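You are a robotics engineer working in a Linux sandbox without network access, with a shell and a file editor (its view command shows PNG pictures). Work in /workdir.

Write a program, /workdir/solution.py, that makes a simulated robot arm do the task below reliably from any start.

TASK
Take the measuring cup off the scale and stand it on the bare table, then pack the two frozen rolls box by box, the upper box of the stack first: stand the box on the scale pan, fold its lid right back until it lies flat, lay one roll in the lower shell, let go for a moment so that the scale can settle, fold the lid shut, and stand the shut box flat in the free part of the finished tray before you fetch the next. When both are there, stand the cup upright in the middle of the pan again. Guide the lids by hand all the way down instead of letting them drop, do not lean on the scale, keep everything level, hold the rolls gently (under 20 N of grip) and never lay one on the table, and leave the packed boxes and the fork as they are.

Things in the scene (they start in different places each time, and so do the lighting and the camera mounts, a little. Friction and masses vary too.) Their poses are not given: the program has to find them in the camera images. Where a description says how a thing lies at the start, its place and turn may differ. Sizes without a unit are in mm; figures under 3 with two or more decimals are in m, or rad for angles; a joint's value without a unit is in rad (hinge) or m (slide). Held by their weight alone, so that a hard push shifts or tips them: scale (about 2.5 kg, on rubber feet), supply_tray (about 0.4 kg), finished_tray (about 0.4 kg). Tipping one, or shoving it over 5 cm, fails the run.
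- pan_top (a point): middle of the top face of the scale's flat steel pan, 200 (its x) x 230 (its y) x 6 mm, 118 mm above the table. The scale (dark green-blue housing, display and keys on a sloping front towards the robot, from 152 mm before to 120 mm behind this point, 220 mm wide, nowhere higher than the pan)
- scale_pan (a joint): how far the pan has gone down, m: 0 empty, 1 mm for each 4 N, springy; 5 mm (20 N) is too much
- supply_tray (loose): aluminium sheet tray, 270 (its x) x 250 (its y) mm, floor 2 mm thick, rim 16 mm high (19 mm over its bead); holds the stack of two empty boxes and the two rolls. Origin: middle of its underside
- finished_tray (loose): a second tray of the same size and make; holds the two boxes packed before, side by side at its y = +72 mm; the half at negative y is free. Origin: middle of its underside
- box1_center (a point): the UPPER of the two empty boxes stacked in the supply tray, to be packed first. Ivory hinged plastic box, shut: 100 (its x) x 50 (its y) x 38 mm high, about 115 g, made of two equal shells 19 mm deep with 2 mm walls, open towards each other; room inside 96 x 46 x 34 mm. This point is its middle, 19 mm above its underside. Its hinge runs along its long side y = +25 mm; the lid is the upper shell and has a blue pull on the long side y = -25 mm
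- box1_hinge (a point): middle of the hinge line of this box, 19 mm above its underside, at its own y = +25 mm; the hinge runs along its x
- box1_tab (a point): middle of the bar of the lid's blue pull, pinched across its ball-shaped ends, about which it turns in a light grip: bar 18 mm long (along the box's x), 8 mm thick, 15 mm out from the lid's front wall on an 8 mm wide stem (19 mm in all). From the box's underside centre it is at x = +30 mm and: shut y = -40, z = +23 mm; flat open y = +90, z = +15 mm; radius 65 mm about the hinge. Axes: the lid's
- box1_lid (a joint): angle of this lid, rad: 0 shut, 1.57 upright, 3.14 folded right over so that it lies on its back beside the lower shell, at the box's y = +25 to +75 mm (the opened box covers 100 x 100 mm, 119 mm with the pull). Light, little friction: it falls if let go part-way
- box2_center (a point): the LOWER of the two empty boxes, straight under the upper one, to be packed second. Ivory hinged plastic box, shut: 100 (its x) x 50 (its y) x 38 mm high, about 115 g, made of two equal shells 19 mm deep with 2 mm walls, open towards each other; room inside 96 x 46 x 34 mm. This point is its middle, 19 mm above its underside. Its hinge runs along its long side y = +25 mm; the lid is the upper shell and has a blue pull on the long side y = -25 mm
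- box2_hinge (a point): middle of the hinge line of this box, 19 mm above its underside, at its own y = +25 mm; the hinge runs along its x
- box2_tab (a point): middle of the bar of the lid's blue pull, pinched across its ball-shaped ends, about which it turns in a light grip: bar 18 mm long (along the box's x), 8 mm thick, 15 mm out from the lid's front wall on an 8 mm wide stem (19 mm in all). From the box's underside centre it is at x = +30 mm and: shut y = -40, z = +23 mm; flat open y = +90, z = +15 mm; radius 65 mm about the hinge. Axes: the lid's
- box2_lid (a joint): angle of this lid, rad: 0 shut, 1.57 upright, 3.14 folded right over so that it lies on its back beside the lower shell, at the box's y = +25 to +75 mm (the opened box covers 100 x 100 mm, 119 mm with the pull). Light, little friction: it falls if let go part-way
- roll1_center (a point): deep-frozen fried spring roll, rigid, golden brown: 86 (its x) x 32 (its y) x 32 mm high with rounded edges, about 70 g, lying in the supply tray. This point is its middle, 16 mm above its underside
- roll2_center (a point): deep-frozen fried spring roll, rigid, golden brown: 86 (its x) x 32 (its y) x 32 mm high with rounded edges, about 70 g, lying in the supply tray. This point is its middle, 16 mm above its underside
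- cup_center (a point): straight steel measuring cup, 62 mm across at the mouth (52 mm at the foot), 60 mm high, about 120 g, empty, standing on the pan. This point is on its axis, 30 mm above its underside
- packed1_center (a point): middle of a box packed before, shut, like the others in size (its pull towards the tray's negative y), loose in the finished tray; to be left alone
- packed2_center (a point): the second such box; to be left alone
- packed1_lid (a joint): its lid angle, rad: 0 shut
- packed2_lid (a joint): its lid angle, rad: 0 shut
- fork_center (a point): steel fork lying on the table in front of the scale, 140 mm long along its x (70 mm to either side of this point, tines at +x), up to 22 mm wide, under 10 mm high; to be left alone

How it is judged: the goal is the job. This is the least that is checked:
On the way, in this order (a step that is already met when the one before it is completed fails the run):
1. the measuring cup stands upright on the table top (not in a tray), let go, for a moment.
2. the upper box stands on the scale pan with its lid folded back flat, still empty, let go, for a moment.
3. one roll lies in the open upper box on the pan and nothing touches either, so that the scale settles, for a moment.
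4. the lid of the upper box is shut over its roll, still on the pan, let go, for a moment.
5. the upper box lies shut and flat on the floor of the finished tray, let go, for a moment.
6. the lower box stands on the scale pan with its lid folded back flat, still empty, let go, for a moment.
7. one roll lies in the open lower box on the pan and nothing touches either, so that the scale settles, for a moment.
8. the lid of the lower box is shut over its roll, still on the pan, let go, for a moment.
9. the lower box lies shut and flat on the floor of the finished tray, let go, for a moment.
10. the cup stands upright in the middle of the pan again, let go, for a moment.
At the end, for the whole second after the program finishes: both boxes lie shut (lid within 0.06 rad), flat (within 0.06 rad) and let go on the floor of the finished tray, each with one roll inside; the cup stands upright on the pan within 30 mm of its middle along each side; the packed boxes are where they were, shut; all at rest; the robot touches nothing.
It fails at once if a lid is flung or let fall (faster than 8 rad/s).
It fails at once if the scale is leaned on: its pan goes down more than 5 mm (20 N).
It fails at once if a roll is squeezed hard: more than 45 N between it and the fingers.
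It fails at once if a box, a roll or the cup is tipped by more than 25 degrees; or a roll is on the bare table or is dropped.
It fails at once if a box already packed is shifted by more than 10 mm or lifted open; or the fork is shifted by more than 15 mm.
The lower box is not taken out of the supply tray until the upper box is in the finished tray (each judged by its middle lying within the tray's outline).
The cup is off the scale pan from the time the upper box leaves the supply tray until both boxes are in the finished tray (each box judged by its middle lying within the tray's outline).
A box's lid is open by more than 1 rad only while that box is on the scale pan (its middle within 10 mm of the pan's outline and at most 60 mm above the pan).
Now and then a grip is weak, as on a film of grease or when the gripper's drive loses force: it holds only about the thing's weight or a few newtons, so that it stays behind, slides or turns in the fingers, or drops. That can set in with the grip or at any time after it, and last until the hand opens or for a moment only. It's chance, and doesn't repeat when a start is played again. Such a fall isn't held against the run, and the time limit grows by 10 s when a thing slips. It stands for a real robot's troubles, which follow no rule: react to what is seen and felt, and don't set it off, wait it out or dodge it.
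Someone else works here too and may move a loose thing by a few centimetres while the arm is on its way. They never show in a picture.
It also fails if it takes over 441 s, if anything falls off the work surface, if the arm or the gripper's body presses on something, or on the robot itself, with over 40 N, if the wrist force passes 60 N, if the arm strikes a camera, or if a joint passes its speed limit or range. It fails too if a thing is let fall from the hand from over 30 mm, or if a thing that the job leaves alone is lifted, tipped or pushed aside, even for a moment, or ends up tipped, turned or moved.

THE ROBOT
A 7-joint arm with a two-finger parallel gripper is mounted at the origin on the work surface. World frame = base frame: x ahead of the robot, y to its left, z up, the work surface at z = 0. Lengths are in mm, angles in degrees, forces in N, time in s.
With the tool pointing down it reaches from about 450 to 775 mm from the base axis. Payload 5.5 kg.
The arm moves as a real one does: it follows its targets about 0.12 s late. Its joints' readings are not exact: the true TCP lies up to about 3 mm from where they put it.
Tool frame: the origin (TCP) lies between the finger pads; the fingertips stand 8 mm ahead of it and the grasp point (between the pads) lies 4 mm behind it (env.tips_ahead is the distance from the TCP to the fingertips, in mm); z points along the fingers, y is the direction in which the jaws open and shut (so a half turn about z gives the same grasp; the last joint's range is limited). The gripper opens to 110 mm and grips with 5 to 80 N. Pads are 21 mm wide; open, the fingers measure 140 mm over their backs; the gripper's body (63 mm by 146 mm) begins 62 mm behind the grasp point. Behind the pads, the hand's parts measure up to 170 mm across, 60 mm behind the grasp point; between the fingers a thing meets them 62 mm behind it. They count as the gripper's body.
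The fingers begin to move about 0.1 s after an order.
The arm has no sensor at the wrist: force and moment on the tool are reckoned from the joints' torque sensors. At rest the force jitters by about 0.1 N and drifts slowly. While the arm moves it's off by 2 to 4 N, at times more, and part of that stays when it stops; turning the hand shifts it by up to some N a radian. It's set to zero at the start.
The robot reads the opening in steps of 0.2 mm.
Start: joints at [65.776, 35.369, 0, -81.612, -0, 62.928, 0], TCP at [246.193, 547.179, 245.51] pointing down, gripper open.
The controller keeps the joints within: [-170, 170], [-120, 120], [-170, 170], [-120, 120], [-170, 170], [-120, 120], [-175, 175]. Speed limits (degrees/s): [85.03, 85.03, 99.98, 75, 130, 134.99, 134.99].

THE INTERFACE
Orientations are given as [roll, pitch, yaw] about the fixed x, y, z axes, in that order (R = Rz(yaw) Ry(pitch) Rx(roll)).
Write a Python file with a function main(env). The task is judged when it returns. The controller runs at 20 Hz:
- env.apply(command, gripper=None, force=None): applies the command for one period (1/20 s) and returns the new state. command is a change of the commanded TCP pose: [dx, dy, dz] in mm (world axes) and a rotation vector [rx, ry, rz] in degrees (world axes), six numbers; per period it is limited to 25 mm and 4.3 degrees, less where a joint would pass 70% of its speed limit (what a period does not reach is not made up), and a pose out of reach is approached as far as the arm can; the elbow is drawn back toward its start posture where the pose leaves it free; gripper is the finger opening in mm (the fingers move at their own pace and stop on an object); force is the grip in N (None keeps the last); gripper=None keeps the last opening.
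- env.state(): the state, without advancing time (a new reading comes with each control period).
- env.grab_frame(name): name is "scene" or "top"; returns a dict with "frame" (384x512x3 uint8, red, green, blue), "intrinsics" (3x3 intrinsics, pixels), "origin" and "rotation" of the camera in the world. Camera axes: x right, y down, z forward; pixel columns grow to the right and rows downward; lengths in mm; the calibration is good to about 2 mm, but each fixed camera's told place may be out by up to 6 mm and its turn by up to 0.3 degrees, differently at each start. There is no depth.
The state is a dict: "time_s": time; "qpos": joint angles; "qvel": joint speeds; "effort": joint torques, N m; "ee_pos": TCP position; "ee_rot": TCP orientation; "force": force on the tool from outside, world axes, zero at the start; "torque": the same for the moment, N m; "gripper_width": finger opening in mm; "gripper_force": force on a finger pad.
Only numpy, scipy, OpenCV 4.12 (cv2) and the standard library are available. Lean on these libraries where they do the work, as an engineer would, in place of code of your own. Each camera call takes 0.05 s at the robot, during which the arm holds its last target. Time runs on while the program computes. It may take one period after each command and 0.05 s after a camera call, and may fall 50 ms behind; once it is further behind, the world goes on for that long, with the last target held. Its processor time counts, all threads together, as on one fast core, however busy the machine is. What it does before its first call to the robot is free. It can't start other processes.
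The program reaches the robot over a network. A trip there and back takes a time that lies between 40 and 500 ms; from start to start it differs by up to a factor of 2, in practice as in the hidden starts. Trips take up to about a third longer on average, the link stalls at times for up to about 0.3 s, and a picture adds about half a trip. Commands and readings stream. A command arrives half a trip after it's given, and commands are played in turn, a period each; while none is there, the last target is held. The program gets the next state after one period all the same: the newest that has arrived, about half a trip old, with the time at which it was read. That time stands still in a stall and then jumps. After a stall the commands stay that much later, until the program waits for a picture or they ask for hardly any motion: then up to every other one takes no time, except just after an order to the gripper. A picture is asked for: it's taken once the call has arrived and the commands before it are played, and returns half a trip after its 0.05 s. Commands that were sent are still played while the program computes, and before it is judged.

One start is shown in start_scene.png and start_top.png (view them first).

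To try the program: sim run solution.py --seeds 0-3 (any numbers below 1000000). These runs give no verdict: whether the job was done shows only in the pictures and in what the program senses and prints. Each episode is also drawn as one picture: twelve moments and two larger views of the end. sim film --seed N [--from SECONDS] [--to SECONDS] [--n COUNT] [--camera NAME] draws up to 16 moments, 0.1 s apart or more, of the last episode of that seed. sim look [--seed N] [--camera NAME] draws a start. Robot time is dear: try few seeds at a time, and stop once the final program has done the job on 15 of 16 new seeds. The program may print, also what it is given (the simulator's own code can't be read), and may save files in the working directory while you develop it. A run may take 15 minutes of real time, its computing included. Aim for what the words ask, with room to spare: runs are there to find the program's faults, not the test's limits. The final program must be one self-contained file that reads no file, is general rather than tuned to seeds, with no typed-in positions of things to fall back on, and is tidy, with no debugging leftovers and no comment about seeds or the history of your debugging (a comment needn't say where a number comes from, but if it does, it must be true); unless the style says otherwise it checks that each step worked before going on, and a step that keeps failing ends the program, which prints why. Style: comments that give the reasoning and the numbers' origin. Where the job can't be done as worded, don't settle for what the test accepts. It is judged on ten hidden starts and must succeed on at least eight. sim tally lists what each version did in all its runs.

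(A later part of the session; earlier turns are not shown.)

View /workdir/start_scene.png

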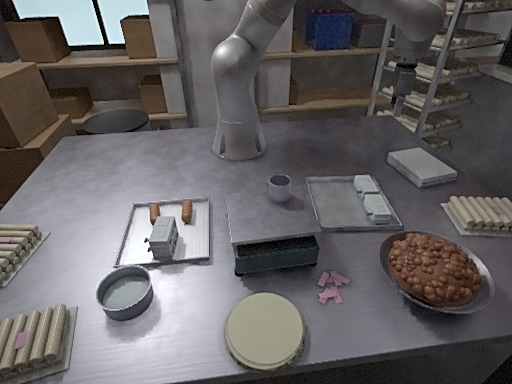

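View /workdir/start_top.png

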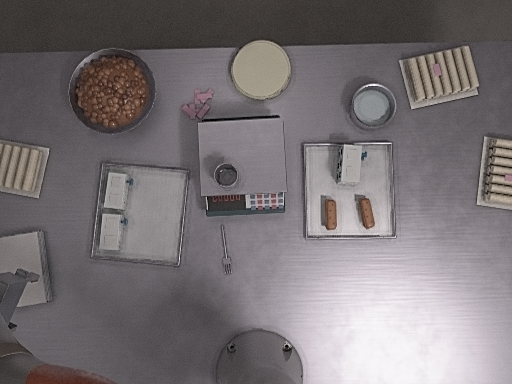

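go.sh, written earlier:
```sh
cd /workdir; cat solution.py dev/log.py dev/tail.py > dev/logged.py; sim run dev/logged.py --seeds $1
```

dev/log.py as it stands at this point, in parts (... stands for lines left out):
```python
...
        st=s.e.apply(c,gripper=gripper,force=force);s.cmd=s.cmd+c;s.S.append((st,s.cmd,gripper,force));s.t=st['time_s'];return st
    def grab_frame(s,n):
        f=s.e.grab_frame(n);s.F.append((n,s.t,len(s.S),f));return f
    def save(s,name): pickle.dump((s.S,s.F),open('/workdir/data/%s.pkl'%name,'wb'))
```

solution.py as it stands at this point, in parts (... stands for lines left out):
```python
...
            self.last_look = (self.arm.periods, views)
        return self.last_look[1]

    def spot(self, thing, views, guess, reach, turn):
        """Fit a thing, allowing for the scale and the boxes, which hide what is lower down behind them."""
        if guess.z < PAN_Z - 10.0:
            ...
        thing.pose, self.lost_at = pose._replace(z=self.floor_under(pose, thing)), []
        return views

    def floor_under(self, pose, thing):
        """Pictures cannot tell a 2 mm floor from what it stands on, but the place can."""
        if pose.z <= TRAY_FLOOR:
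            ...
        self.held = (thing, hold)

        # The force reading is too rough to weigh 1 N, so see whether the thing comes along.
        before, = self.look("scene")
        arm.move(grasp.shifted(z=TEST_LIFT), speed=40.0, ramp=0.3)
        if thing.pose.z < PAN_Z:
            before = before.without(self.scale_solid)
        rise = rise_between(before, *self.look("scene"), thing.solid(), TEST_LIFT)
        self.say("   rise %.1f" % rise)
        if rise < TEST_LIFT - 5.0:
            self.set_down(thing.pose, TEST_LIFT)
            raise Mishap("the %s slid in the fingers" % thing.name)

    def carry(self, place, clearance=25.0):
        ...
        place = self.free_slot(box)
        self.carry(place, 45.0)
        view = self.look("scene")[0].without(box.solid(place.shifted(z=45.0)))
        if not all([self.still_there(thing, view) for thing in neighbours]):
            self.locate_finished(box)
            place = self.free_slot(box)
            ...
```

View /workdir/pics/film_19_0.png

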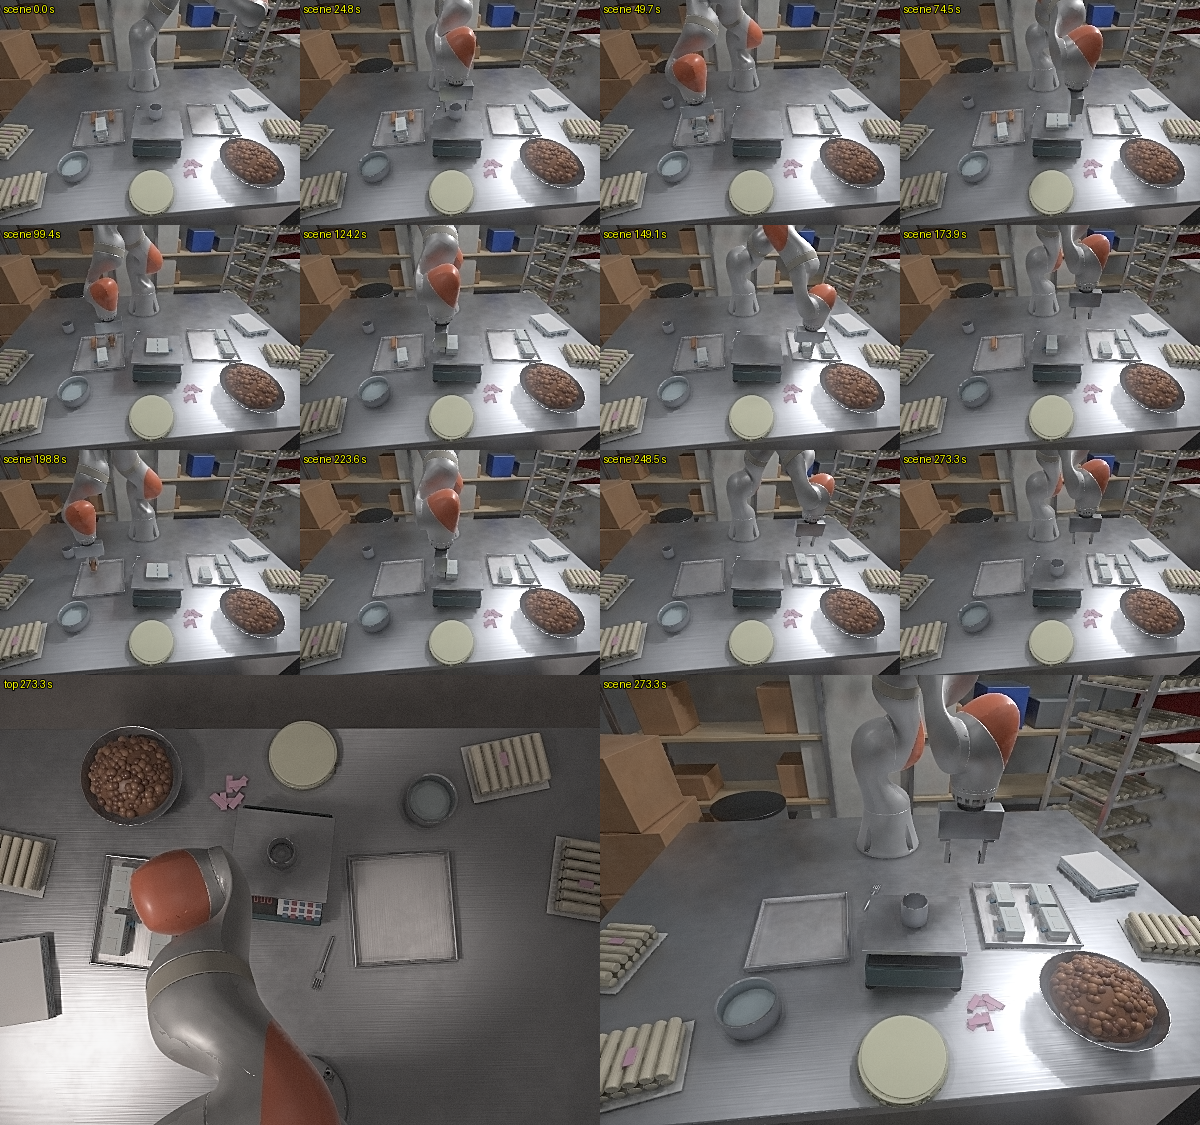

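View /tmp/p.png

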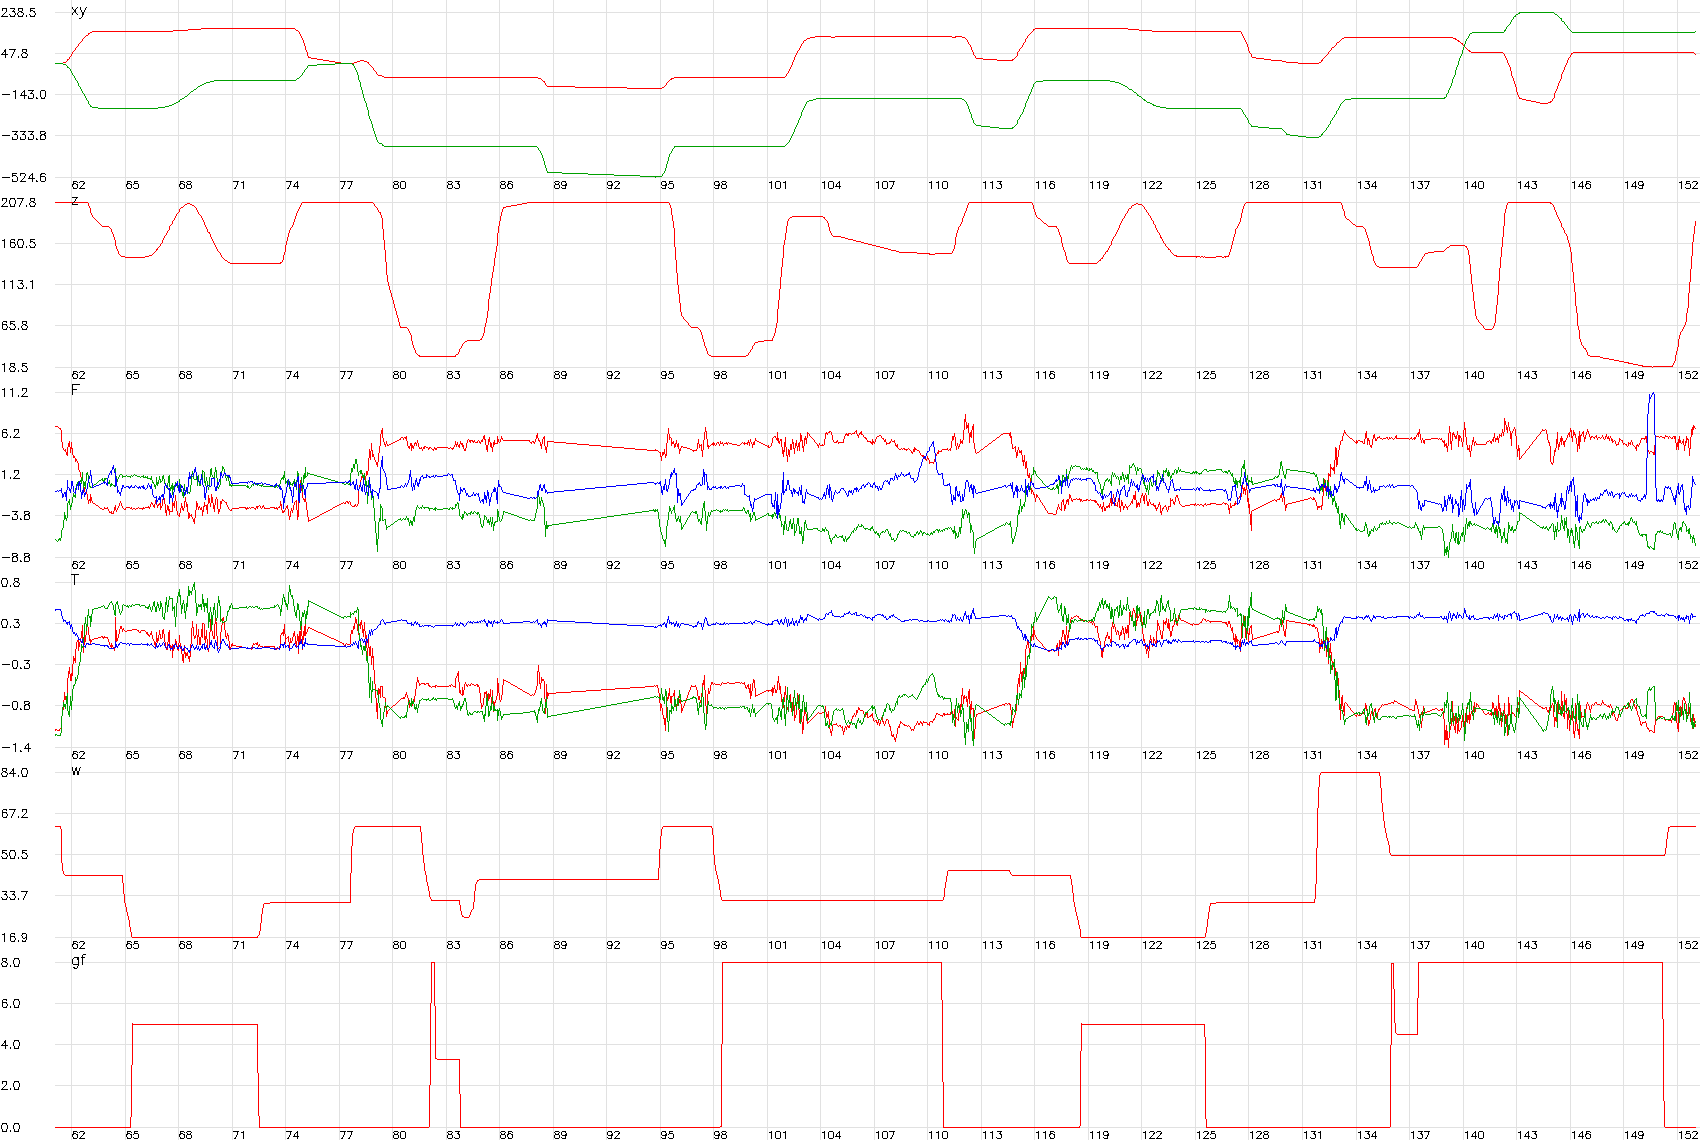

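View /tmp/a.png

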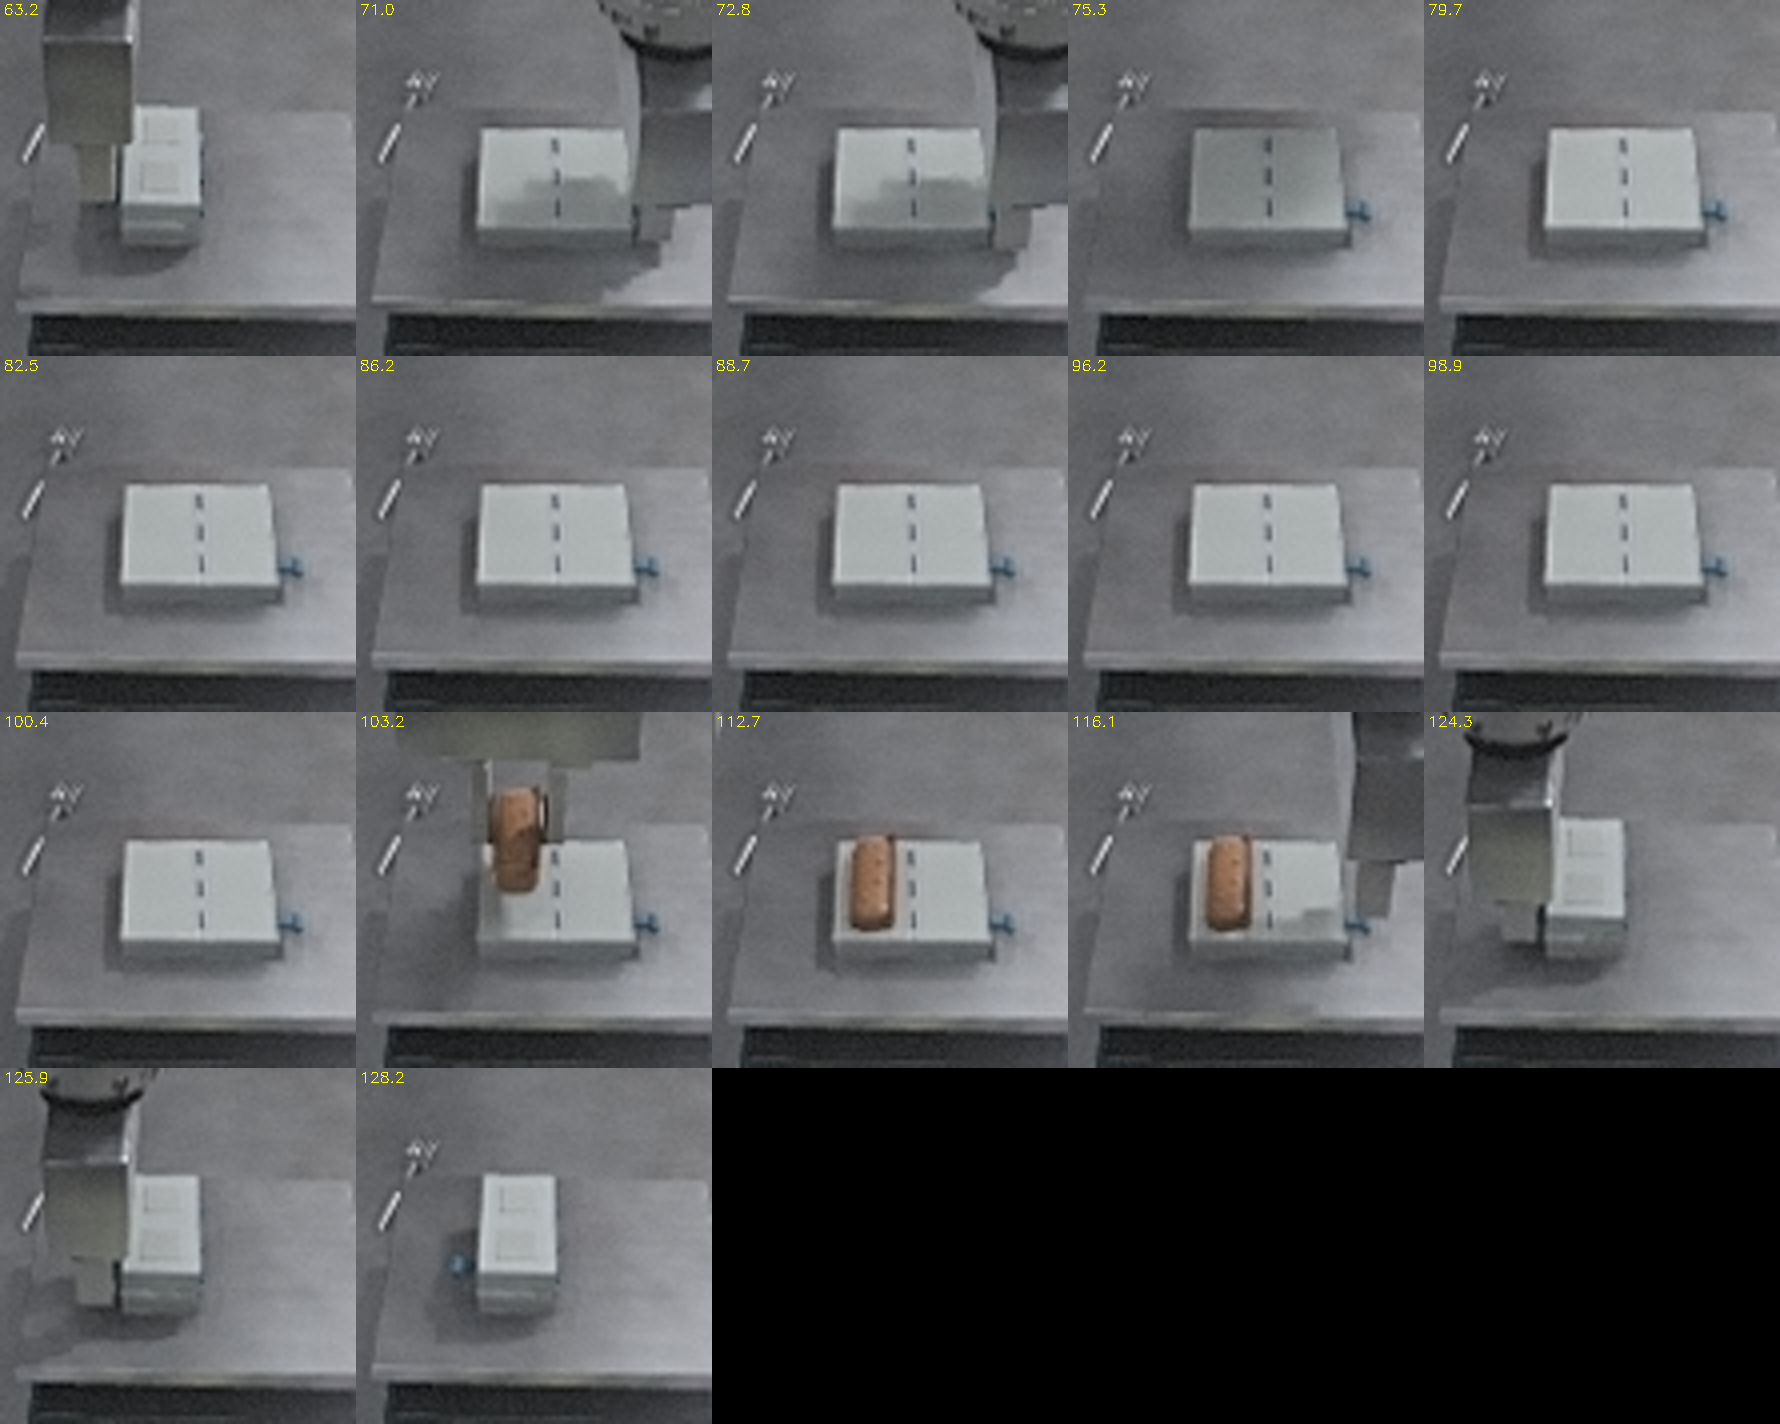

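```bash
cd /workdir; cat > dev/ed.py <<'E'
s=open('/workdir/solution.py').read()
def rep(a,b):
    global s
    assert s.count(a)==1,(s.count(a),a)
    s=s.replace(a,b)
def between(a,b,new):
    global s
    i=s.index(a);j=s.index(b,i);s=s[:i]+new+s[j:]
def save(): open('/workdir/solution.py','w').write(s)
E
python3 - <<'E'
exec(open('dev/ed.py').read())
between('    def spot(self','    def floor_under','''    def unhidden(self, thing, view, z):
        """The view, blank also where the scale or a box hides a thing at a lower level behind it."""
        if z > PAN_Z - 10.0:
            return view
        return view.without(self.scale_solid, *(box.solid() for box in self.boxes if thing.shape is ROLL))

    def spot(self, thing, views, guess, reach, turn):
        views = [self.unhidden(thing, view, guess.z) for view in views]
        return fit(thing.shape, views, guess, reach, 0.0 if thing.shape is CUP else turn)

    def in_sight(self, thing, view):
        return thing.shape.share_seen(self.unhidden(thing, view, thing.pose.z), thing.pose) > 0.3

    def still_there(self, thing, view):
        """Whether one view bears out a thing's pose: no place nearby fits clearly better."""
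        near, near_score = self.spot(thing, [view], thing.pose, 2.5, 2.0)
        best, best_score = self.spot(thing, [view], thing.pose, 50.0, 15.0)
        self.say("   there? %s near %s %.2f best %s %.2f seen %.2f" % (thing.name, np.round(np.subtract(near, thing.pose), 1), near_score, np.round(np.subtract(best, thing.pose), 1), best_score, thing.shape.share_seen(self.unhidden(thing, view, thing.pose.z), thing.pose)))
        if best.distance(thing.pose) < 8.0:
            return True
        return near_score > best_score - 0.2 and near_score > 0.6 * thing.shape.least

    def locate(self, thing, *also_in_view):
        """Look from a distance for a thing: about its last place or, failing that, where it may have fallen."""
        near = [thing.pose, *(p for p in self.lost_at if p.distance(thing.pose) > 10.0)]
        views = self.stand_back(*near, *also_in_view)
        pose, score = self.spot(thing, views, thing.pose, 55.0, 25.0)
        if len(near) > 1 or score < thing.shape.least:
            twins = [t.solid() for t in self.things if t is not thing and t.shape is thing.shape]
            rest = [view.without(*twins) for view in views]
            levels = [TRAY_FLOOR, PAN_Z] + ([TRAY_FLOOR + BOX_HEIGHT, PAN_Z + SHELL_DEPTH] if thing.shape is ROLL else [])
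            fits = [self.spot(thing, rest, near[-1]._replace(z=z, yaw=thing.pose.yaw), 110.0, 50.0) for z in levels]
            pose, score = max([(pose, score + 0.1), *fits], key=lambda f: f[1])
        self.say("   locate %s %s %.2f was %s" % (thing.name, pose, score, thing.pose))
        if score < thing.shape.least:
            raise Mishap("cannot see the %s standing level anywhere near" % thing.name)
        thing.pose, self.lost_at = pose._replace(z=self.floor_under(pose, thing)), []
        return views

''')
rep('for thing in neighbours]):','for thing in neighbours if self.in_sight(thing, view)]):')
rep('''        before, = self.look("scene")
''','''        before, = self.look("scene")
        arm.step()
        if arm.pad_force < 0.8 * GRIP:
            self.held = None
            raise Mishap("the grip on the %s has gone weak" % thing.name)
''')
rep('''        if rise < TEST_LIFT - 5.0:
            self.set_down(thing.pose, TEST_LIFT)
            raise Mishap("the %s slid in the fingers" % thing.name)''','''        if rise < TEST_LIFT - 6.0 or arm.pad_force < 0.8 * GRIP:
            self.set_down(thing.pose, TEST_LIFT)
            raise Mishap("the %s is not held fast" % thing.name)''')
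save()
E
cat > dev/sag.py <<'E'
import pickle,sys,numpy as np
for n in sys.argv[1:]:
    S,F=pickle.load(open('data/%s.pkl'%n,'rb'));f=0;g=110;run=[];out=[]
    for st,c,gr,fo in S:
        f=fo or f; g=g if gr is None else gr
        weak=0.2<st['gripper_force']<.85*f and g<st['gripper_width']-4 and g>0
        if weak: run.append(st)
        else:
            if len(run)>3: out.append('%.1f-%.1f w%.0f F%.1f/%.0f z%.0f->%.0f then %.1f'%(run[0]['time_s'],run[-1]['time_s'],run[0]['gripper_width'],np.median([r['gripper_force'] for r in run]),f,run[0]['ee_pos'][2],run[-1]['ee_pos'][2],st['gripper_force']))
            run=[]
    print(n,out)
E
time sh dev/go.sh 1-4 > /tmp/o1.txt; grep -v '   lid \|   grip' /tmp/o1.txt | cut -c1-150; python3 dev/sag.py $(grep -o 'r[0-9]\{5,\}' /tmp/o1.txt)
```

```text
seed 1: ran (223.54 s, 3.53 s of it while the program computed)
  peaks (forces smoothed over 0.04 s; joint_speed as a share of its limit): {'wrist_N': 10.88, 'joint_speed': 0.6}
  printed:
      6.7 s     z error 1.41
      7.3 s  height gauged
      8.3 s     there? cup near [0.6 3.9 0.  0. ] 3.47 best [0.6 3.9 0.  0. ] 3.47 seen 0.41
     12.5 s     rise 21.3
     15.8 s     lower True -0.4 push 2.6
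     18.7 s     locate cup (646.2, 17.7, 118.0; 0.0 deg) 2.55 was (647.6, 14.9, 118.0; 0.0 deg)
     18.7 s     anchor [(array([2.8, 1.1]), 2.22), (array([2.5, 1.7]), 2.88)]
     18.7 s  cameras gauged
     18.7 s     locate cup (647.7, 17.5, 118.0; 0.0 deg) 2.55 was (647.7, 17.5, 118.0; 0.0 deg)
     21.4 s     there? cup near [0. 0. 0. 0.] 3.18 best [0. 0. 0. 0.] 3.18 seen 1.00
     25.5 s     rise 19.2
     35.4 s     lower True -0.5 push 4.7
     38.3 s     locate cup (242.5, -407.6, 0.0; 0.0 deg) 2.04 was (240.0, -415.7, 0.0; 0.0 deg)
     38.3 s  cup on the table
     38.3 s     locate upper box (554.7, -347.8, 40.0; -8.0 deg) 3.18 was (555.2, -351.1, 40.0; -8.8 deg)
     41.5 s     there? upper box near [-0.6 -0.8  0.   0.9] 3.00 best [-0.6 -0.8  0.   0.9] 3.00 seen 0.80
     45.7 s     rise 18.4
     52.7 s     lower True -0.3 push 2.0
     55.7 s     locate upper box (649.8, -4.3, 118.0; 6.4 deg) 3.30 was (650.4, -7.9, 118.0; 6.7 deg)
     55.7 s     anchor [(array([-1.5,  3.8]), 3.72), (array([1.6, 3.7]), 3.02)]
     55.7 s  upper box on the pan
     58.7 s     there? upper box near [ 1.1  4.2  0.  -4.8] 1.66 best [ 52.8   1.4   0.  -12.8] 1.79 seen 0.30
     70.6 s  lid open
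     70.6 s     roll in box -1.3 -1.5 skew 1.5 score 0.22
     70.6 s     locate roll (422.2, -286.1, 2.0; 9.5 deg) 2.64 was (423.0, -286.7, 2.0; 8.8 deg)
     75.0 s     there? roll near [-1.9  0.8  0.   0.3] 2.51 best [-1.9  0.8  0.   0.3] 2.51 seen 1.00
     79.0 s     rise 17.8
     82.1 s     there? upper box near [ 1.1  0.3  0.  -0.2] 3.06 best [ 1.1  0.3  0.  -0.2] 3.06 seen 0.79
     87.7 s     lower True 0.2 push 3.0
     90.6 s     roll in box -0.7 1.5 skew 0.8 score 2.86
     90.6 s  roll in the box
     93.7 s     there? upper box near [1.9 1.7 0.  1.1] 2.37 best [1.9 1.7 0.  1.1] 2.37 seen 1.00
    105.6 s  lid shut
    107.4 s     locate upper box (649.5, -7.5, 118.0; 6.4 deg) 3.29 was (649.7, -7.5, 118.0; 6.1 deg)
    107.4 s     locate packed box (426.0, 400.7, 2.0; 1.4 deg) 3.28 was (426.8, 400.4, 2.0; 0.8 deg)
    107.4 s     locate packed box (541.5, 402.3, 2.0; 0.5 deg) 3.59 was (540.7, 401.7, 2.0; -0.6 deg)
    110.6 s     there? upper box near [ 1.9  0.3  0.  -1.4] 3.01 best [ 1.9  0.3  0.  -1.4] 3.01 seen 1.00
    114.7 s     rise 18.3
    117.5 s     there? packed box near [ 0.3  0.   0.  -0.3] 3.38 best [ 0.3  0.   0.  -0.3] 3.38 seen 1.00
    123.5 s     lower True 0.1 push 5.8
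    126.8 s     locate upper box (545.4, 283.1, 2.0; 0.5 deg) 3.00 was (546.8, 285.1, 2.0; 0.5 deg)
    126.8 s  upper box in the finished tray
    126.8 s     locate lower box (555.3, -350.9, 2.0; -9.1 deg) 3.08 was (555.0, -352.0, 2.0; -8.0 deg)
    131.6 s     there? lower box near [-0.6  0.3  0.   1.4] 2.79 best [-0.6  0.3  0.   1.4] 2.79 seen 0.80
    135.9 s     rise 19.5
    144.4 s     lower True -0.5 push 2.6
    147.4 s     locate lower box (648.6, -12.0, 118.0; 7.6 deg) 2.95 was (650.5, -11.7, 118.0; 6.7 deg)
    147.4 s     anchor [(array([-3.1,  0.1]), 3.25), (array([0.3, 0.2]), 2.8)]
    147.4 s  (lower box on the pan) the box stands off its place
    149.4 s     locate lower box (649.4, -12.0, 118.0; 7.3 deg) 2.98 was (648.8, -12.0, 118.0; 7.3 deg)
    151.7 s     there? lower box near [ 1.7  0.3  0.  -1.1] 3.01 best [ 1.7  0.3  0.  -1.1] 3.01 seen 1.00
    155.8 s     rise 18.0
    162.7 s     lower True -0.4 push 3.0
    165.7 s     locate lower box (651.3, -11.5, 118.0; 6.7 deg) 2.95 was (650.7, -11.7, 118.0; 6.7 deg)
    165.7 s     anchor [(array([-0.2,  0.3]), 3.27), (array([ 2.5, -0. ]), 2.71)]
    165.7 s  (lower box on the pan) the box stands off its place
    167.7 s     locate lower box (651.0, -11.2, 118.0; 7.0 deg) 2.97 was (651.3, -11.5, 118.0; 6.7 deg)
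    170.1 s     there? lower box near [ 1.4 -0.3  0.  -1.1] 3.05 best [ 1.4 -0.3  0.  -1.1] 3.05 seen 1.00
    174.2 s     rise 18.0
    180.9 s     lower True -0.3 push 2.6
    183.9 s     locate lower box (651.3, -11.8, 118.0; 6.4 deg) 2.93 was (651.0, -11.8, 118.0; 6.7 deg)
    183.9 s     anchor [(array([-0.9, -0.2]), 3.28), (array([2., 0.]), 2.65)]
    183.9 s  (lower box on the pan) the box stands off its place
    186.0 s     locate lower box (651.0, -11.7, 118.0; 6.4 deg) 2.93 was (651.0, -11.7, 118.0; 6.4 deg)
    188.4 s     there? lower box near [ 1.7  0.   0.  -0.6] 2.97 best [ 1.7  0.   0.  -0.6] 2.97 seen 1.00
    192.5 s     rise 18.0
    199.1 s     lower True -0.4 push 2.4
    202.1 s     locate lower box (651.6, -11.4, 118.0; 6.7 deg) 2.95 was (651.3, -11.7, 118.0; 6.7 deg)
    202.1 s     anchor [(array([-0.3, -0.2]), 3.2), (array([1.7, 0.1]), 2.75)]
    202.1 s  (lower box on the pan) the box stands off its place
    204.3 s     locate lower box (651.8, -11.4, 118.0; 6.7 deg) 2.97 was (651.8, -11.4, 118.0; 6.7 deg)
    206.6 s     there? lower box near [ 0.6 -0.3  0.  -0.9] 3.05 best [ 0.6 -0.3  0.  -0.9] 3.05 seen 1.00
    210.8 s     rise 18.0
    217.2 s     lower True -0.3 push 2.8
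    220.2 s     locate lower box (651.3, -11.6, 118.0; 7.0 deg) 3.00 was (651.5, -11.6, 118.0; 6.7 deg)
    220.2 s     anchor [(array([-0. , -0.3]), 3.24), (array([ 0.3, -0. ]), 2.78)]
    220.2 s  (lower box on the pan) the box stands off its place
    Stopped: 'lower box on the pan' failed 5 times
    log r41170669
seed 2: ran (183.84 s, 4.44 s of it while the program computed)
  peaks (forces smoothed over 0.04 s; joint_speed as a share of its limit): {'wrist_N': 14.23, 'joint_speed': 0.6}
  printed:
      8.0 s     z error 1.92
      8.6 s  height gauged
      9.9 s     there? cup near [4.4 1.1 0.  0. ] 2.08 best [4.4 1.1 0.  0. ] 2.08 seen 0.34
     14.3 s     rise 13.4
     18.2 s     lower True -0.3 push 2.8
     21.2 s     locate cup (664.2, 25.3, 118.0; 0.0 deg) 2.32 was (662.9, 25.0, 118.0; 0.0 deg)
     21.2 s     anchor [(array([ 0.3, -1.4]), 2.39), (array([-0.6, -1.7]), 2.25)]
     21.2 s  cameras gauged
     21.2 s     locate cup (662.8, 24.9, 118.0; 0.0 deg) 2.32 was (662.8, 24.9, 118.0; 0.0 deg)
     24.2 s     there? cup near [-0.6 -0.6  0.   0. ] 1.97 best [-0.6 -0.6  0.   0. ] 1.97 seen 1.00
     28.7 s     rise 15.6
     40.6 s     lower True -0.3 push 3.8
     43.5 s     locate cup (255.9, -494.2, 0.0; 0.0 deg) 2.03 was (254.2, -499.0, 0.0; 0.0 deg)
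     43.5 s  cup on the table
     43.5 s     locate upper box (574.6, -336.3, 40.0; 4.1 deg) 2.95 was (572.1, -335.7, 40.0; 4.4 deg)
     47.2 s     there? upper box near [-0.8 -1.9  0.   0.3] 2.79 best [-0.8 -1.9  0.   0.3] 2.79 seen 0.90
     51.8 s     rise 18.3
     59.3 s     lower True -0.0 push 2.3
     62.4 s     locate upper box (684.2, -37.7, 118.0; -4.8 deg) 3.69 was (685.3, -40.5, 118.0; -5.6 deg)
     62.4 s     anchor [(array([-0.6,  3.3]), 3.52), (array([-2.8,  2.5]), 3.94)]
     62.4 s  upper box on the pan
     65.8 s     there? upper box near [-0.8  0.8  0.  -1.4] 3.25 best [-0.8  0.8  0.  -1.4] 3.25 seen 0.70
     78.5 s  lid open
     78.5 s     roll in box 12.6 -14.1 skew 1.3 score 0.14
     78.5 s     locate roll (442.8, -373.9, 2.0; -14.1 deg) 2.62 was (444.5, -374.7, 2.0; -15.1 deg)
     83.3 s     there? roll near [-0.8 -3.6  0.   7.3] 2.92 best [-1.1 -2.2  0.   9.7] 3.09 seen 0.75
     87.6 s     rise -0.0
     95.0 s     lower True 0.0 push 3.1
     96.5 s  (roll in the box) the roll is not held fast
     98.6 s     roll in box 12.6 -14.0 skew 1.1 score 0.15
    101.2 s     locate roll (442.8, -372.8, 2.0; -13.7 deg) 2.70 was (442.8, -373.9, 2.0; -14.1 deg)
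    104.1 s     there? roll near [-1.7 -1.7  0.   6.6] 3.01 best [-1.7 -1.7  0.   6.6] 3.01 seen 0.77
    108.4 s     rise -0.0
    116.1 s     lower True -0.0 push 5.3
    117.5 s  (roll in the box) the roll is not held fast
    119.6 s     roll in box -11.9 -14.6 skew -0.2 score 0.14
    122.3 s     locate roll (442.8, -371.7, 2.0; -14.1 deg) 2.70 was (442.8, -372.8, 2.0; -13.7 deg)
    125.2 s     there? roll near [-1.1 -2.5  0.   7.3] 2.95 best [-1.4 -1.9  0.   8.3] 2.98 seen 0.75
    129.5 s     rise -1.4
    137.0 s     lower True -0.0 push 5.8
    138.4 s  (roll in the box) the roll is not held fast
    140.6 s     roll in box 12.6 -14.1 skew 1.1 score 0.15
    143.3 s     locate roll (442.8, -370.8, 2.0; -13.0 deg) 2.71 was (442.8, -371.7, 2.0; -14.1 deg)
    146.2 s     there? roll near [-1.4 -2.8  0.   7.3] 2.95 best [-1.1 -1.9  0.   8.7] 3.08 seen 0.74
    150.5 s     rise -0.0
    158.1 s     lower True -0.0 push 5.1
    159.5 s  (roll in the box) the roll is not held fast
    161.6 s     roll in box 12.6 -14.1 skew 1.1 score 0.15
    164.3 s     locate roll (442.8, -370.0, 2.0; -12.3 deg) 2.73 was (442.8, -370.8, 2.0; -13.0 deg)
    167.2 s     there? roll near [-2.2 -0.8  0.   5.9] 3.10 best [-2.2 -0.8  0.   5.9] 3.10 seen 0.76
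    171.3 s     rise -0.0
    178.8 s     lower True -0.0 push 4.0
    180.3 s  (roll in the box) the roll is not held fast
    Stopped: 'roll in the box' failed 5 times
    log r10458055
seed 3: ran (261.54 s, 5.78 s of it while the program computed)
  peaks (forces smoothed over 0.04 s; joint_speed as a share of its limit): {'wrist_N': 9.91, 'joint_speed': 0.6}
  printed:
      7.7 s     z error 1.81
      8.3 s  height gauged
      9.5 s     there? cup near [0.6 0.8 0.  0. ] 2.27 best [ 38.6 -45.    0.    0. ] 1.34 seen 0.48
     14.0 s     rise 15.7
     17.8 s     lower True -0.2 push 2.5
     20.6 s     locate cup (652.5, -19.4, 118.0; 0.0 deg) 2.48 was (652.2, -19.1, 118.0; 0.0 deg)
     20.6 s     anchor [(array([-0.6, -0.3]), 2.63), (array([-0.3, -0. ]), 2.34)]
     20.6 s  cameras gauged
     20.6 s     locate cup (652.2, -19.6, 118.0; 0.0 deg) 2.48 was (652.2, -19.6, 118.0; 0.0 deg)
     23.6 s     there? cup near [-1.1  1.1  0.   0. ] 2.13 best [-1.1  1.1  0.   0. ] 2.13 seen 1.00
     28.1 s     rise 19.0
     39.4 s     lower True -0.4 push 3.7
     42.2 s     locate cup (149.4, -456.8, 0.0; 0.0 deg) 1.53 was (148.3, -456.5, 0.0; 0.0 deg)
     42.2 s  cup on the table
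     42.2 s     locate upper box (484.5, -329.9, 40.0; -12.4 deg) 2.95 was (483.9, -329.6, 40.0; -11.6 deg)
     45.9 s     there? upper box near [ 0.  -1.7  0.   2.3] 2.75 best [ 0.  -1.7  0.   2.3] 2.75 seen 0.80
     50.4 s     rise 17.3
     58.2 s     lower True 0.1 push 2.5
     61.3 s     locate upper box (672.9, -30.7, 118.0; 1.3 deg) 3.78 was (673.7, -29.9, 118.0; 1.0 deg)
     61.3 s     anchor [(array([-0. , -0.6]), 3.72), (array([-1.1, -0.8]), 3.86)]
     61.3 s  upper box on the pan
     64.7 s     there? upper box near [0.3 1.1 0.  1.4] 3.17 best [0.3 1.1 0.  1.4] 3.17 seen 0.50
     77.1 s  lid open
     77.1 s     roll in box -12.4 -13.7 skew 0.2 score 0.10
     77.1 s     locate roll (349.9, -386.7, 2.0; -13.5 deg) 2.79 was (350.7, -386.9, 2.0; -14.6 deg)
     82.2 s     there? roll near [ 5.8 -2.5  0.   7.3] 2.95 best [ 6.1 -1.9  0.   8.3] 2.96 seen 0.83
     86.9 s     rise 16.1
     90.7 s     there? upper box near [1.4 0.6 0.  0.2] 4.03 best [1.4 0.6 0.  0.2] 4.03 seen 0.75
     97.6 s     lower True -0.0 push 3.0
    100.6 s     roll in box 0.6 1.4 skew -0.2 score 2.73
    100.6 s  roll in the box
    104.2 s     there? upper box near [-1.9  0.6  0.   0.9] 2.16 best [-1.9  0.6  0.   0.9] 2.16 seen 0.99
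    116.8 s  lid shut
    116.8 s     locate upper box (671.4, -29.5, 118.0; 1.4 deg) 3.77 was (671.4, -29.5, 118.0; 1.4 deg)
    116.8 s     locate packed box (415.6, 410.0, 2.0; 0.5 deg) 3.52 was (415.6, 410.0, 2.0; 0.5 deg)
    116.8 s     locate packed box (533.2, 409.4, 2.0; -1.2 deg) 3.23 was (532.4, 409.7, 2.0; -1.5 deg)
    120.4 s     there? upper box near [-0.3  0.3  0.  -0.6] 3.36 best [-0.3  0.3  0.  -0.6] 3.36 seen 1.00
    125.0 s     rise 19.2
    128.0 s     there? packed box near [ 0.6  0.3  0.  -0.3] 3.57 best [ 0.6  0.3  0.  -0.3] 3.57 seen 0.99
    135.3 s     lower True -0.0 push 4.5
    138.8 s     locate upper box (536.6, 291.3, 2.0; -1.7 deg) 3.13 was (537.5, 293.3, 2.0; 0.5 deg)
    138.8 s  upper box in the finished tray
    138.8 s     locate lower box (482.9, -329.5, 2.0; -9.9 deg) 3.05 was (484.3, -329.2, 2.0; -12.4 deg)
    143.9 s     there? lower box near [ 0.  -3.3  0.   1.4] 2.98 best [ 0.  -3.3  0.   1.4] 2.98 seen 0.80
    148.4 s     rise 18.2
    156.5 s     lower True 0.1 push 2.9
    159.5 s     locate lower box (673.9, -29.2, 118.0; 1.0 deg) 3.75 was (673.6, -29.2, 118.0; 1.0 deg)
    159.5 s     anchor [(array([ 0.6, -0.3]), 3.65), (array([0., 0.]), 3.86)]
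    159.5 s  lower box on the pan
    162.9 s     there? lower box near [0.6 1.4 0.  1.1] 3.15 best [0.6 1.4 0.  1.1] 3.15 seen 0.50
    175.6 s  lid open
    175.6 s     roll in box 12.7 -13.9 skew 0.8 score 0.14
    175.6 s     locate roll (361.8, -286.5, 2.0; 5.0 deg) 2.81 was (362.3, -286.8, 2.0; 4.6 deg)
    180.3 s     there? roll near [0.3 0.8 0.  1.4] 2.84 best [0.3 0.8 0.  1.4] 2.84 seen 1.00
    184.6 s     rise 14.6
    188.0 s     there? lower box near [1.4 0.8 0.  0.7] 4.02 best [1.4 0.8 0.  0.7] 4.02 seen 0.75
    194.8 s     lower True 0.4 push 2.3
    197.8 s     roll in box 1.1 1.4 skew 0.0 score 2.74
    197.8 s  roll in the box
    201.2 s     there? lower box near [-3.6 -0.3  0.  -0.9] 2.31 best [-3.6 -0.3  0.  -0.9] 2.31 seen 0.98
    213.9 s  lid shut
    213.9 s     locate lower box (671.6, -29.1, 118.0; 1.0 deg) 3.74 was (671.6, -29.1, 118.0; 1.0 deg)
    213.9 s     locate packed box (415.7, 410.3, 2.0; 0.5 deg) 3.52 was (415.5, 410.1, 2.0; 0.5 deg)
    213.9 s     locate packed box (533.1, 409.5, 2.0; -1.2 deg) 3.24 was (533.1, 409.5, 2.0; -1.2 deg)
    213.9 s     locate upper box (537.4, 292.0, 2.0; -0.0 deg) 3.10 was (536.6, 291.4, 2.0; -1.7 deg)
    217.5 s     there? lower box near [ 0.   0.3  0.  -0.3] 3.37 best [ 0.   0.3  0.  -0.3] 3.37 seen 1.00
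    222.2 s     rise 18.0
    225.5 s     there? packed box near [ 0.  -0.3  0.   0.6] 3.54 best [ 0.  -0.3  0.   0.6] 3.54 seen 1.00
    225.5 s     there? packed box near [0.3 0.  0.  0. ] 3.48 best [0.3 0.  0.  0. ] 3.48 seen 1.00
    225.5 s     there? upper box near [-1.7 -1.1  0.  -0.6] 3.61 best [-1.7 -1.1  0.  -0.6] 3.61 seen 1.00
    233.3 s     lower True -0.4 push 5.1
    236.4 s     locate lower box (413.8, 289.3, 2.0; 0.2 deg) 3.29 was (413.5, 292.4, 2.0; 0.5 deg)
    236.4 s  lower box in the finished tray
    236.4 s     locate cup (149.5, -455.9, 0.0; 0.0 deg) 1.63 was (149.2, -455.9, 0.0; 0.0 deg)
    242.1 s     there? cup near [5.8 3.1 0.  0. ] 1.04 best [5.8 3.1 0.  0. ] 1.04 seen 1.00
    246.5 s     rise 17.0
    255.9 s     lower True 0.5 push 1.6
    258.8 s     locate cup (672.0, -3.6, 118.0; 1.0 deg) 2.54 was (673.1, -4.1, 118.0; 1.0 deg)
    258.8 s  cup on the pan
    log r73852216
seed 4: ran (273.42 s, 5.55 s of it while the program computed)
  peaks (forces smoothed over 0.04 s; joint_speed as a share of its limit): {'wrist_N': 11.76, 'joint_speed': 0.6}
  printed:
      7.4 s     z error 1.53
      8.0 s  height gauged
      9.0 s     there? cup near [0.3 0.8 0.  0. ] 2.99 best [0.3 0.8 0.  0. ] 2.99 seen 0.49
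     13.4 s     rise 18.6
     17.2 s     lower True -0.6 push 2.9
     20.1 s     locate cup (662.3, -3.9, 118.0; 0.0 deg) 2.75 was (665.9, -3.4, 118.0; 0.0 deg)
     20.1 s     anchor [(array([-1.1,  3.3]), 2.52), (array([0. , 3.6]), 3.01)]
     20.1 s  cameras gauged
     20.1 s     locate cup (666.0, -3.6, 118.0; 0.0 deg) 2.76 was (666.0, -3.6, 118.0; 0.0 deg)
     22.9 s     there? cup near [-0.6 -0.3  0.   0. ] 2.84 best [-0.6 -0.3  0.   0. ] 2.84 seen 1.00
     27.3 s     rise -0.0
     35.2 s     lower False -2.9 push 0.4
     36.6 s  (cup on the table) the cup is not held fast
     38.8 s     locate cup (666.0, -3.3, 118.0; 0.0 deg) 2.74 was (666.0, -3.6, 118.0; 0.0 deg)
     41.5 s     there? cup near [-1.1  0.   0.   0. ] 2.80 best [-1.1  0.   0.   0. ] 2.80 seen 1.00
     45.9 s     rise 18.6
     56.6 s     lower True -0.6 push 3.8
     59.3 s     locate cup (240.8, -412.6, 0.0; 0.0 deg) 2.58 was (240.0, -415.7, 0.0; 0.0 deg)
     59.3 s  cup on the table
     59.3 s     locate upper box (566.0, -306.0, 40.0; 5.5 deg) 2.55 was (565.1, -308.5, 40.0; 7.2 deg)
     63.0 s     there? upper box near [-0.6 -0.6  0.   1.1] 2.66 best [-0.6 -0.6  0.   1.1] 2.66 seen 0.97
     67.3 s     rise 19.2
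     74.7 s     lower True -0.2 push 2.4
     77.8 s     locate upper box (655.9, -24.9, 118.0; -5.3 deg) 2.90 was (656.7, -26.0, 118.0; -5.9 deg)
     77.8 s     anchor [(array([-1.2,  1.3]), 3.73), (array([0.5, 0.9]), 2.14)]
     77.8 s  upper box on the pan
     81.3 s     there? upper box near [-0.8  0.3  0.  -0.6] 2.39 best [37.8 -3.6  0.   3.1] 2.19 seen 0.70
     93.7 s  lid open
     93.7 s     roll in box -1.0 1.6 skew 0.8 score 0.23
     93.7 s     locate roll (425.0, -379.6, 2.0; -5.1 deg) 2.60 was (426.1, -378.5, 2.0; -8.2 deg)
     98.5 s     there? roll near [ 2.5 -2.2  0.   3.1] 2.43 best [ 2.5 -2.2  0.   3.1] 2.43 seen 0.84
    102.8 s     rise 18.4
    106.2 s     there? upper box near [3.3 0.3 0.  1.9] 2.62 best [3.3 0.3 0.  1.9] 2.62 seen 0.81
    113.2 s     lower True -0.2 push 1.9
    116.1 s     roll in box 2.0 -0.1 skew -1.5 score 2.83
    116.1 s  roll in the box
    119.4 s     there? upper box near [0.8 0.3 0.  0.5] 2.49 best [0.8 0.3 0.  0.5] 2.49 seen 0.81
    131.6 s  lid shut
    133.5 s     locate upper box (656.3, -25.9, 118.0; -5.3 deg) 3.05 was (656.6, -25.9, 118.0; -5.6 deg)
    133.5 s     locate packed box (432.3, 400.0, 2.0; 1.5 deg) 3.11 was (430.1, 401.4, 2.0; 1.8 deg)
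    133.5 s     locate packed box (548.5, 398.5, 2.0; 0.4 deg) 3.04 was (547.3, 400.2, 2.0; 0.7 deg)
    136.9 s     there? upper box near [ 0.8  0.   0.  -0.9] 2.43 best [ 0.8  0.   0.  -0.9] 2.43 seen 1.00
    141.3 s     rise 17.8
    144.2 s     there? packed box near [ 0.  -0.3  0.   0.9] 2.81 best [ 0.  -0.3  0.   0.9] 2.81 seen 1.00
    151.0 s     lower True -0.0 push 3.8
    154.4 s     locate upper box (551.9, 278.5, 2.0; 0.8 deg) 2.55 was (551.6, 281.8, 2.0; -0.4 deg)
    154.4 s  upper box in the finished tray
    154.4 s     locate lower box (563.8, -307.0, 2.0; 6.6 deg) 2.52 was (566.0, -307.3, 2.0; 5.5 deg)
    159.1 s     there? lower box near [-0.8 -0.6  0.   2. ] 2.15 best [-0.8 -0.6  0.   2. ] 2.15 seen 1.00
    163.6 s     rise 20.2
    171.0 s     lower True -0.2 push 2.3
    174.1 s     locate lower box (655.8, -27.5, 118.0; -5.3 deg) 2.86 was (656.9, -27.2, 118.0; -5.9 deg)
    174.1 s     anchor [(array([-1.7,  0.1]), 3.71), (array([ 0.1, -0.6]), 2.1)]
    174.1 s  lower box on the pan
    177.5 s     there? lower box near [ 0.6  0.6  0.  -1.7] 2.11 best [36.9 -2.8  0.   3.1] 2.14 seen 0.70
    190.0 s  lid open
    190.0 s     roll in box -0.4 1.4 skew -0.6 score 0.23
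    190.0 s     locate roll (437.6, -275.3, 2.0; -3.0 deg) 2.48 was (439.3, -274.4, 2.0; -4.3 deg)
    194.4 s     there? roll near [ 0.8 -2.5  0.   5.9] 2.12 best [ 0.8 -2.5  0.   5.9] 2.12 seen 0.90
    198.6 s     rise 18.3
    201.6 s     there? lower box near [0.8 0.6 0.  0.4] 2.79 best [0.8 0.6 0.  0.4] 2.79 seen 0.80
    208.2 s     lower True -0.1 push 1.1
    211.1 s     roll in box 2.5 0.3 skew -0.6 score 2.83
    211.1 s  roll in the box
    214.4 s     there? lower box near [2.5 0.6 0.  0.2] 2.61 best [2.5 0.6 0.  0.2] 2.61 seen 0.81
    226.6 s  lid shut
    228.5 s     locate lower box (656.7, -26.7, 118.0; -5.4 deg) 2.97 was (656.7, -27.3, 118.0; -5.9 deg)
    228.5 s     locate packed box (432.0, 400.1, 2.0; 1.8 deg) 3.08 was (432.6, 400.1, 2.0; 1.5 deg)
    228.5 s     locate packed box (548.7, 398.3, 2.0; 0.1 deg) 3.06 was (548.7, 398.5, 2.0; 0.4 deg)
    228.5 s     locate upper box (552.1, 278.8, 2.0; 0.8 deg) 2.94 was (552.1, 278.5, 2.0; 0.8 deg)
    232.0 s     there? lower box near [ 0.3 -0.3  0.  -1.1] 2.39 best [ 0.3 -0.3  0.  -1.1] 2.39 seen 1.00
    236.4 s     rise 17.8
    239.5 s     there? packed box near [-0.6 -0.3  0.   0.3] 2.72 best [-0.6 -0.3  0.   0.3] 2.72 seen 1.00
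    239.5 s     there? packed box near [0.6 0.3 0.  0.6] 2.32 best [ 0.8  6.7  0.  -0.3] 2.38 seen 1.00
    239.5 s     there? upper box near [ 0.  -0.3  0.   1.1] 2.08 best [ 0.  -0.3  0.   1.1] 2.08 seen 1.00
    246.6 s     lower True -0.4 push 7.6
    249.8 s     locate lower box (428.6, 279.7, 2.0; -0.0 deg) 2.76 was (427.7, 282.5, 2.0; -0.3 deg)
    249.8 s  lower box in the finished tray
    249.8 s     locate cup (240.6, -414.0, 0.0; 0.0 deg) 2.57 was (240.8, -413.8, 0.0; 0.0 deg)
    255.1 s     there? cup near [-0.8  0.6  0.   0. ] 2.66 best [-0.8  0.6  0.   0. ] 2.66 seen 1.00
    259.6 s     rise 17.8
    268.1 s     lower True 0.3 push 3.1
    270.8 s     locate cup (659.0, -3.2, 118.0; -5.9 deg) 2.34 was (659.5, -2.4, 118.0; -5.9 deg)
    270.8 s  cup on the pan
    log r88133671
seed 1 drawn, picture: /workdir/pics/film_23_1.png
seed 2 drawn, picture: /workdir/pics/film_23_2.png
seed 3 drawn, picture: /workdir/pics/film_23_3.png
seed 4 drawn, picture: /workdir/pics/film_23_4.png
4 run
r41170669 []
r10458055 []
r73852216 []
r88133671 []

real	4m1.224s
user	0m0.033s
sys	0m0.012s
```

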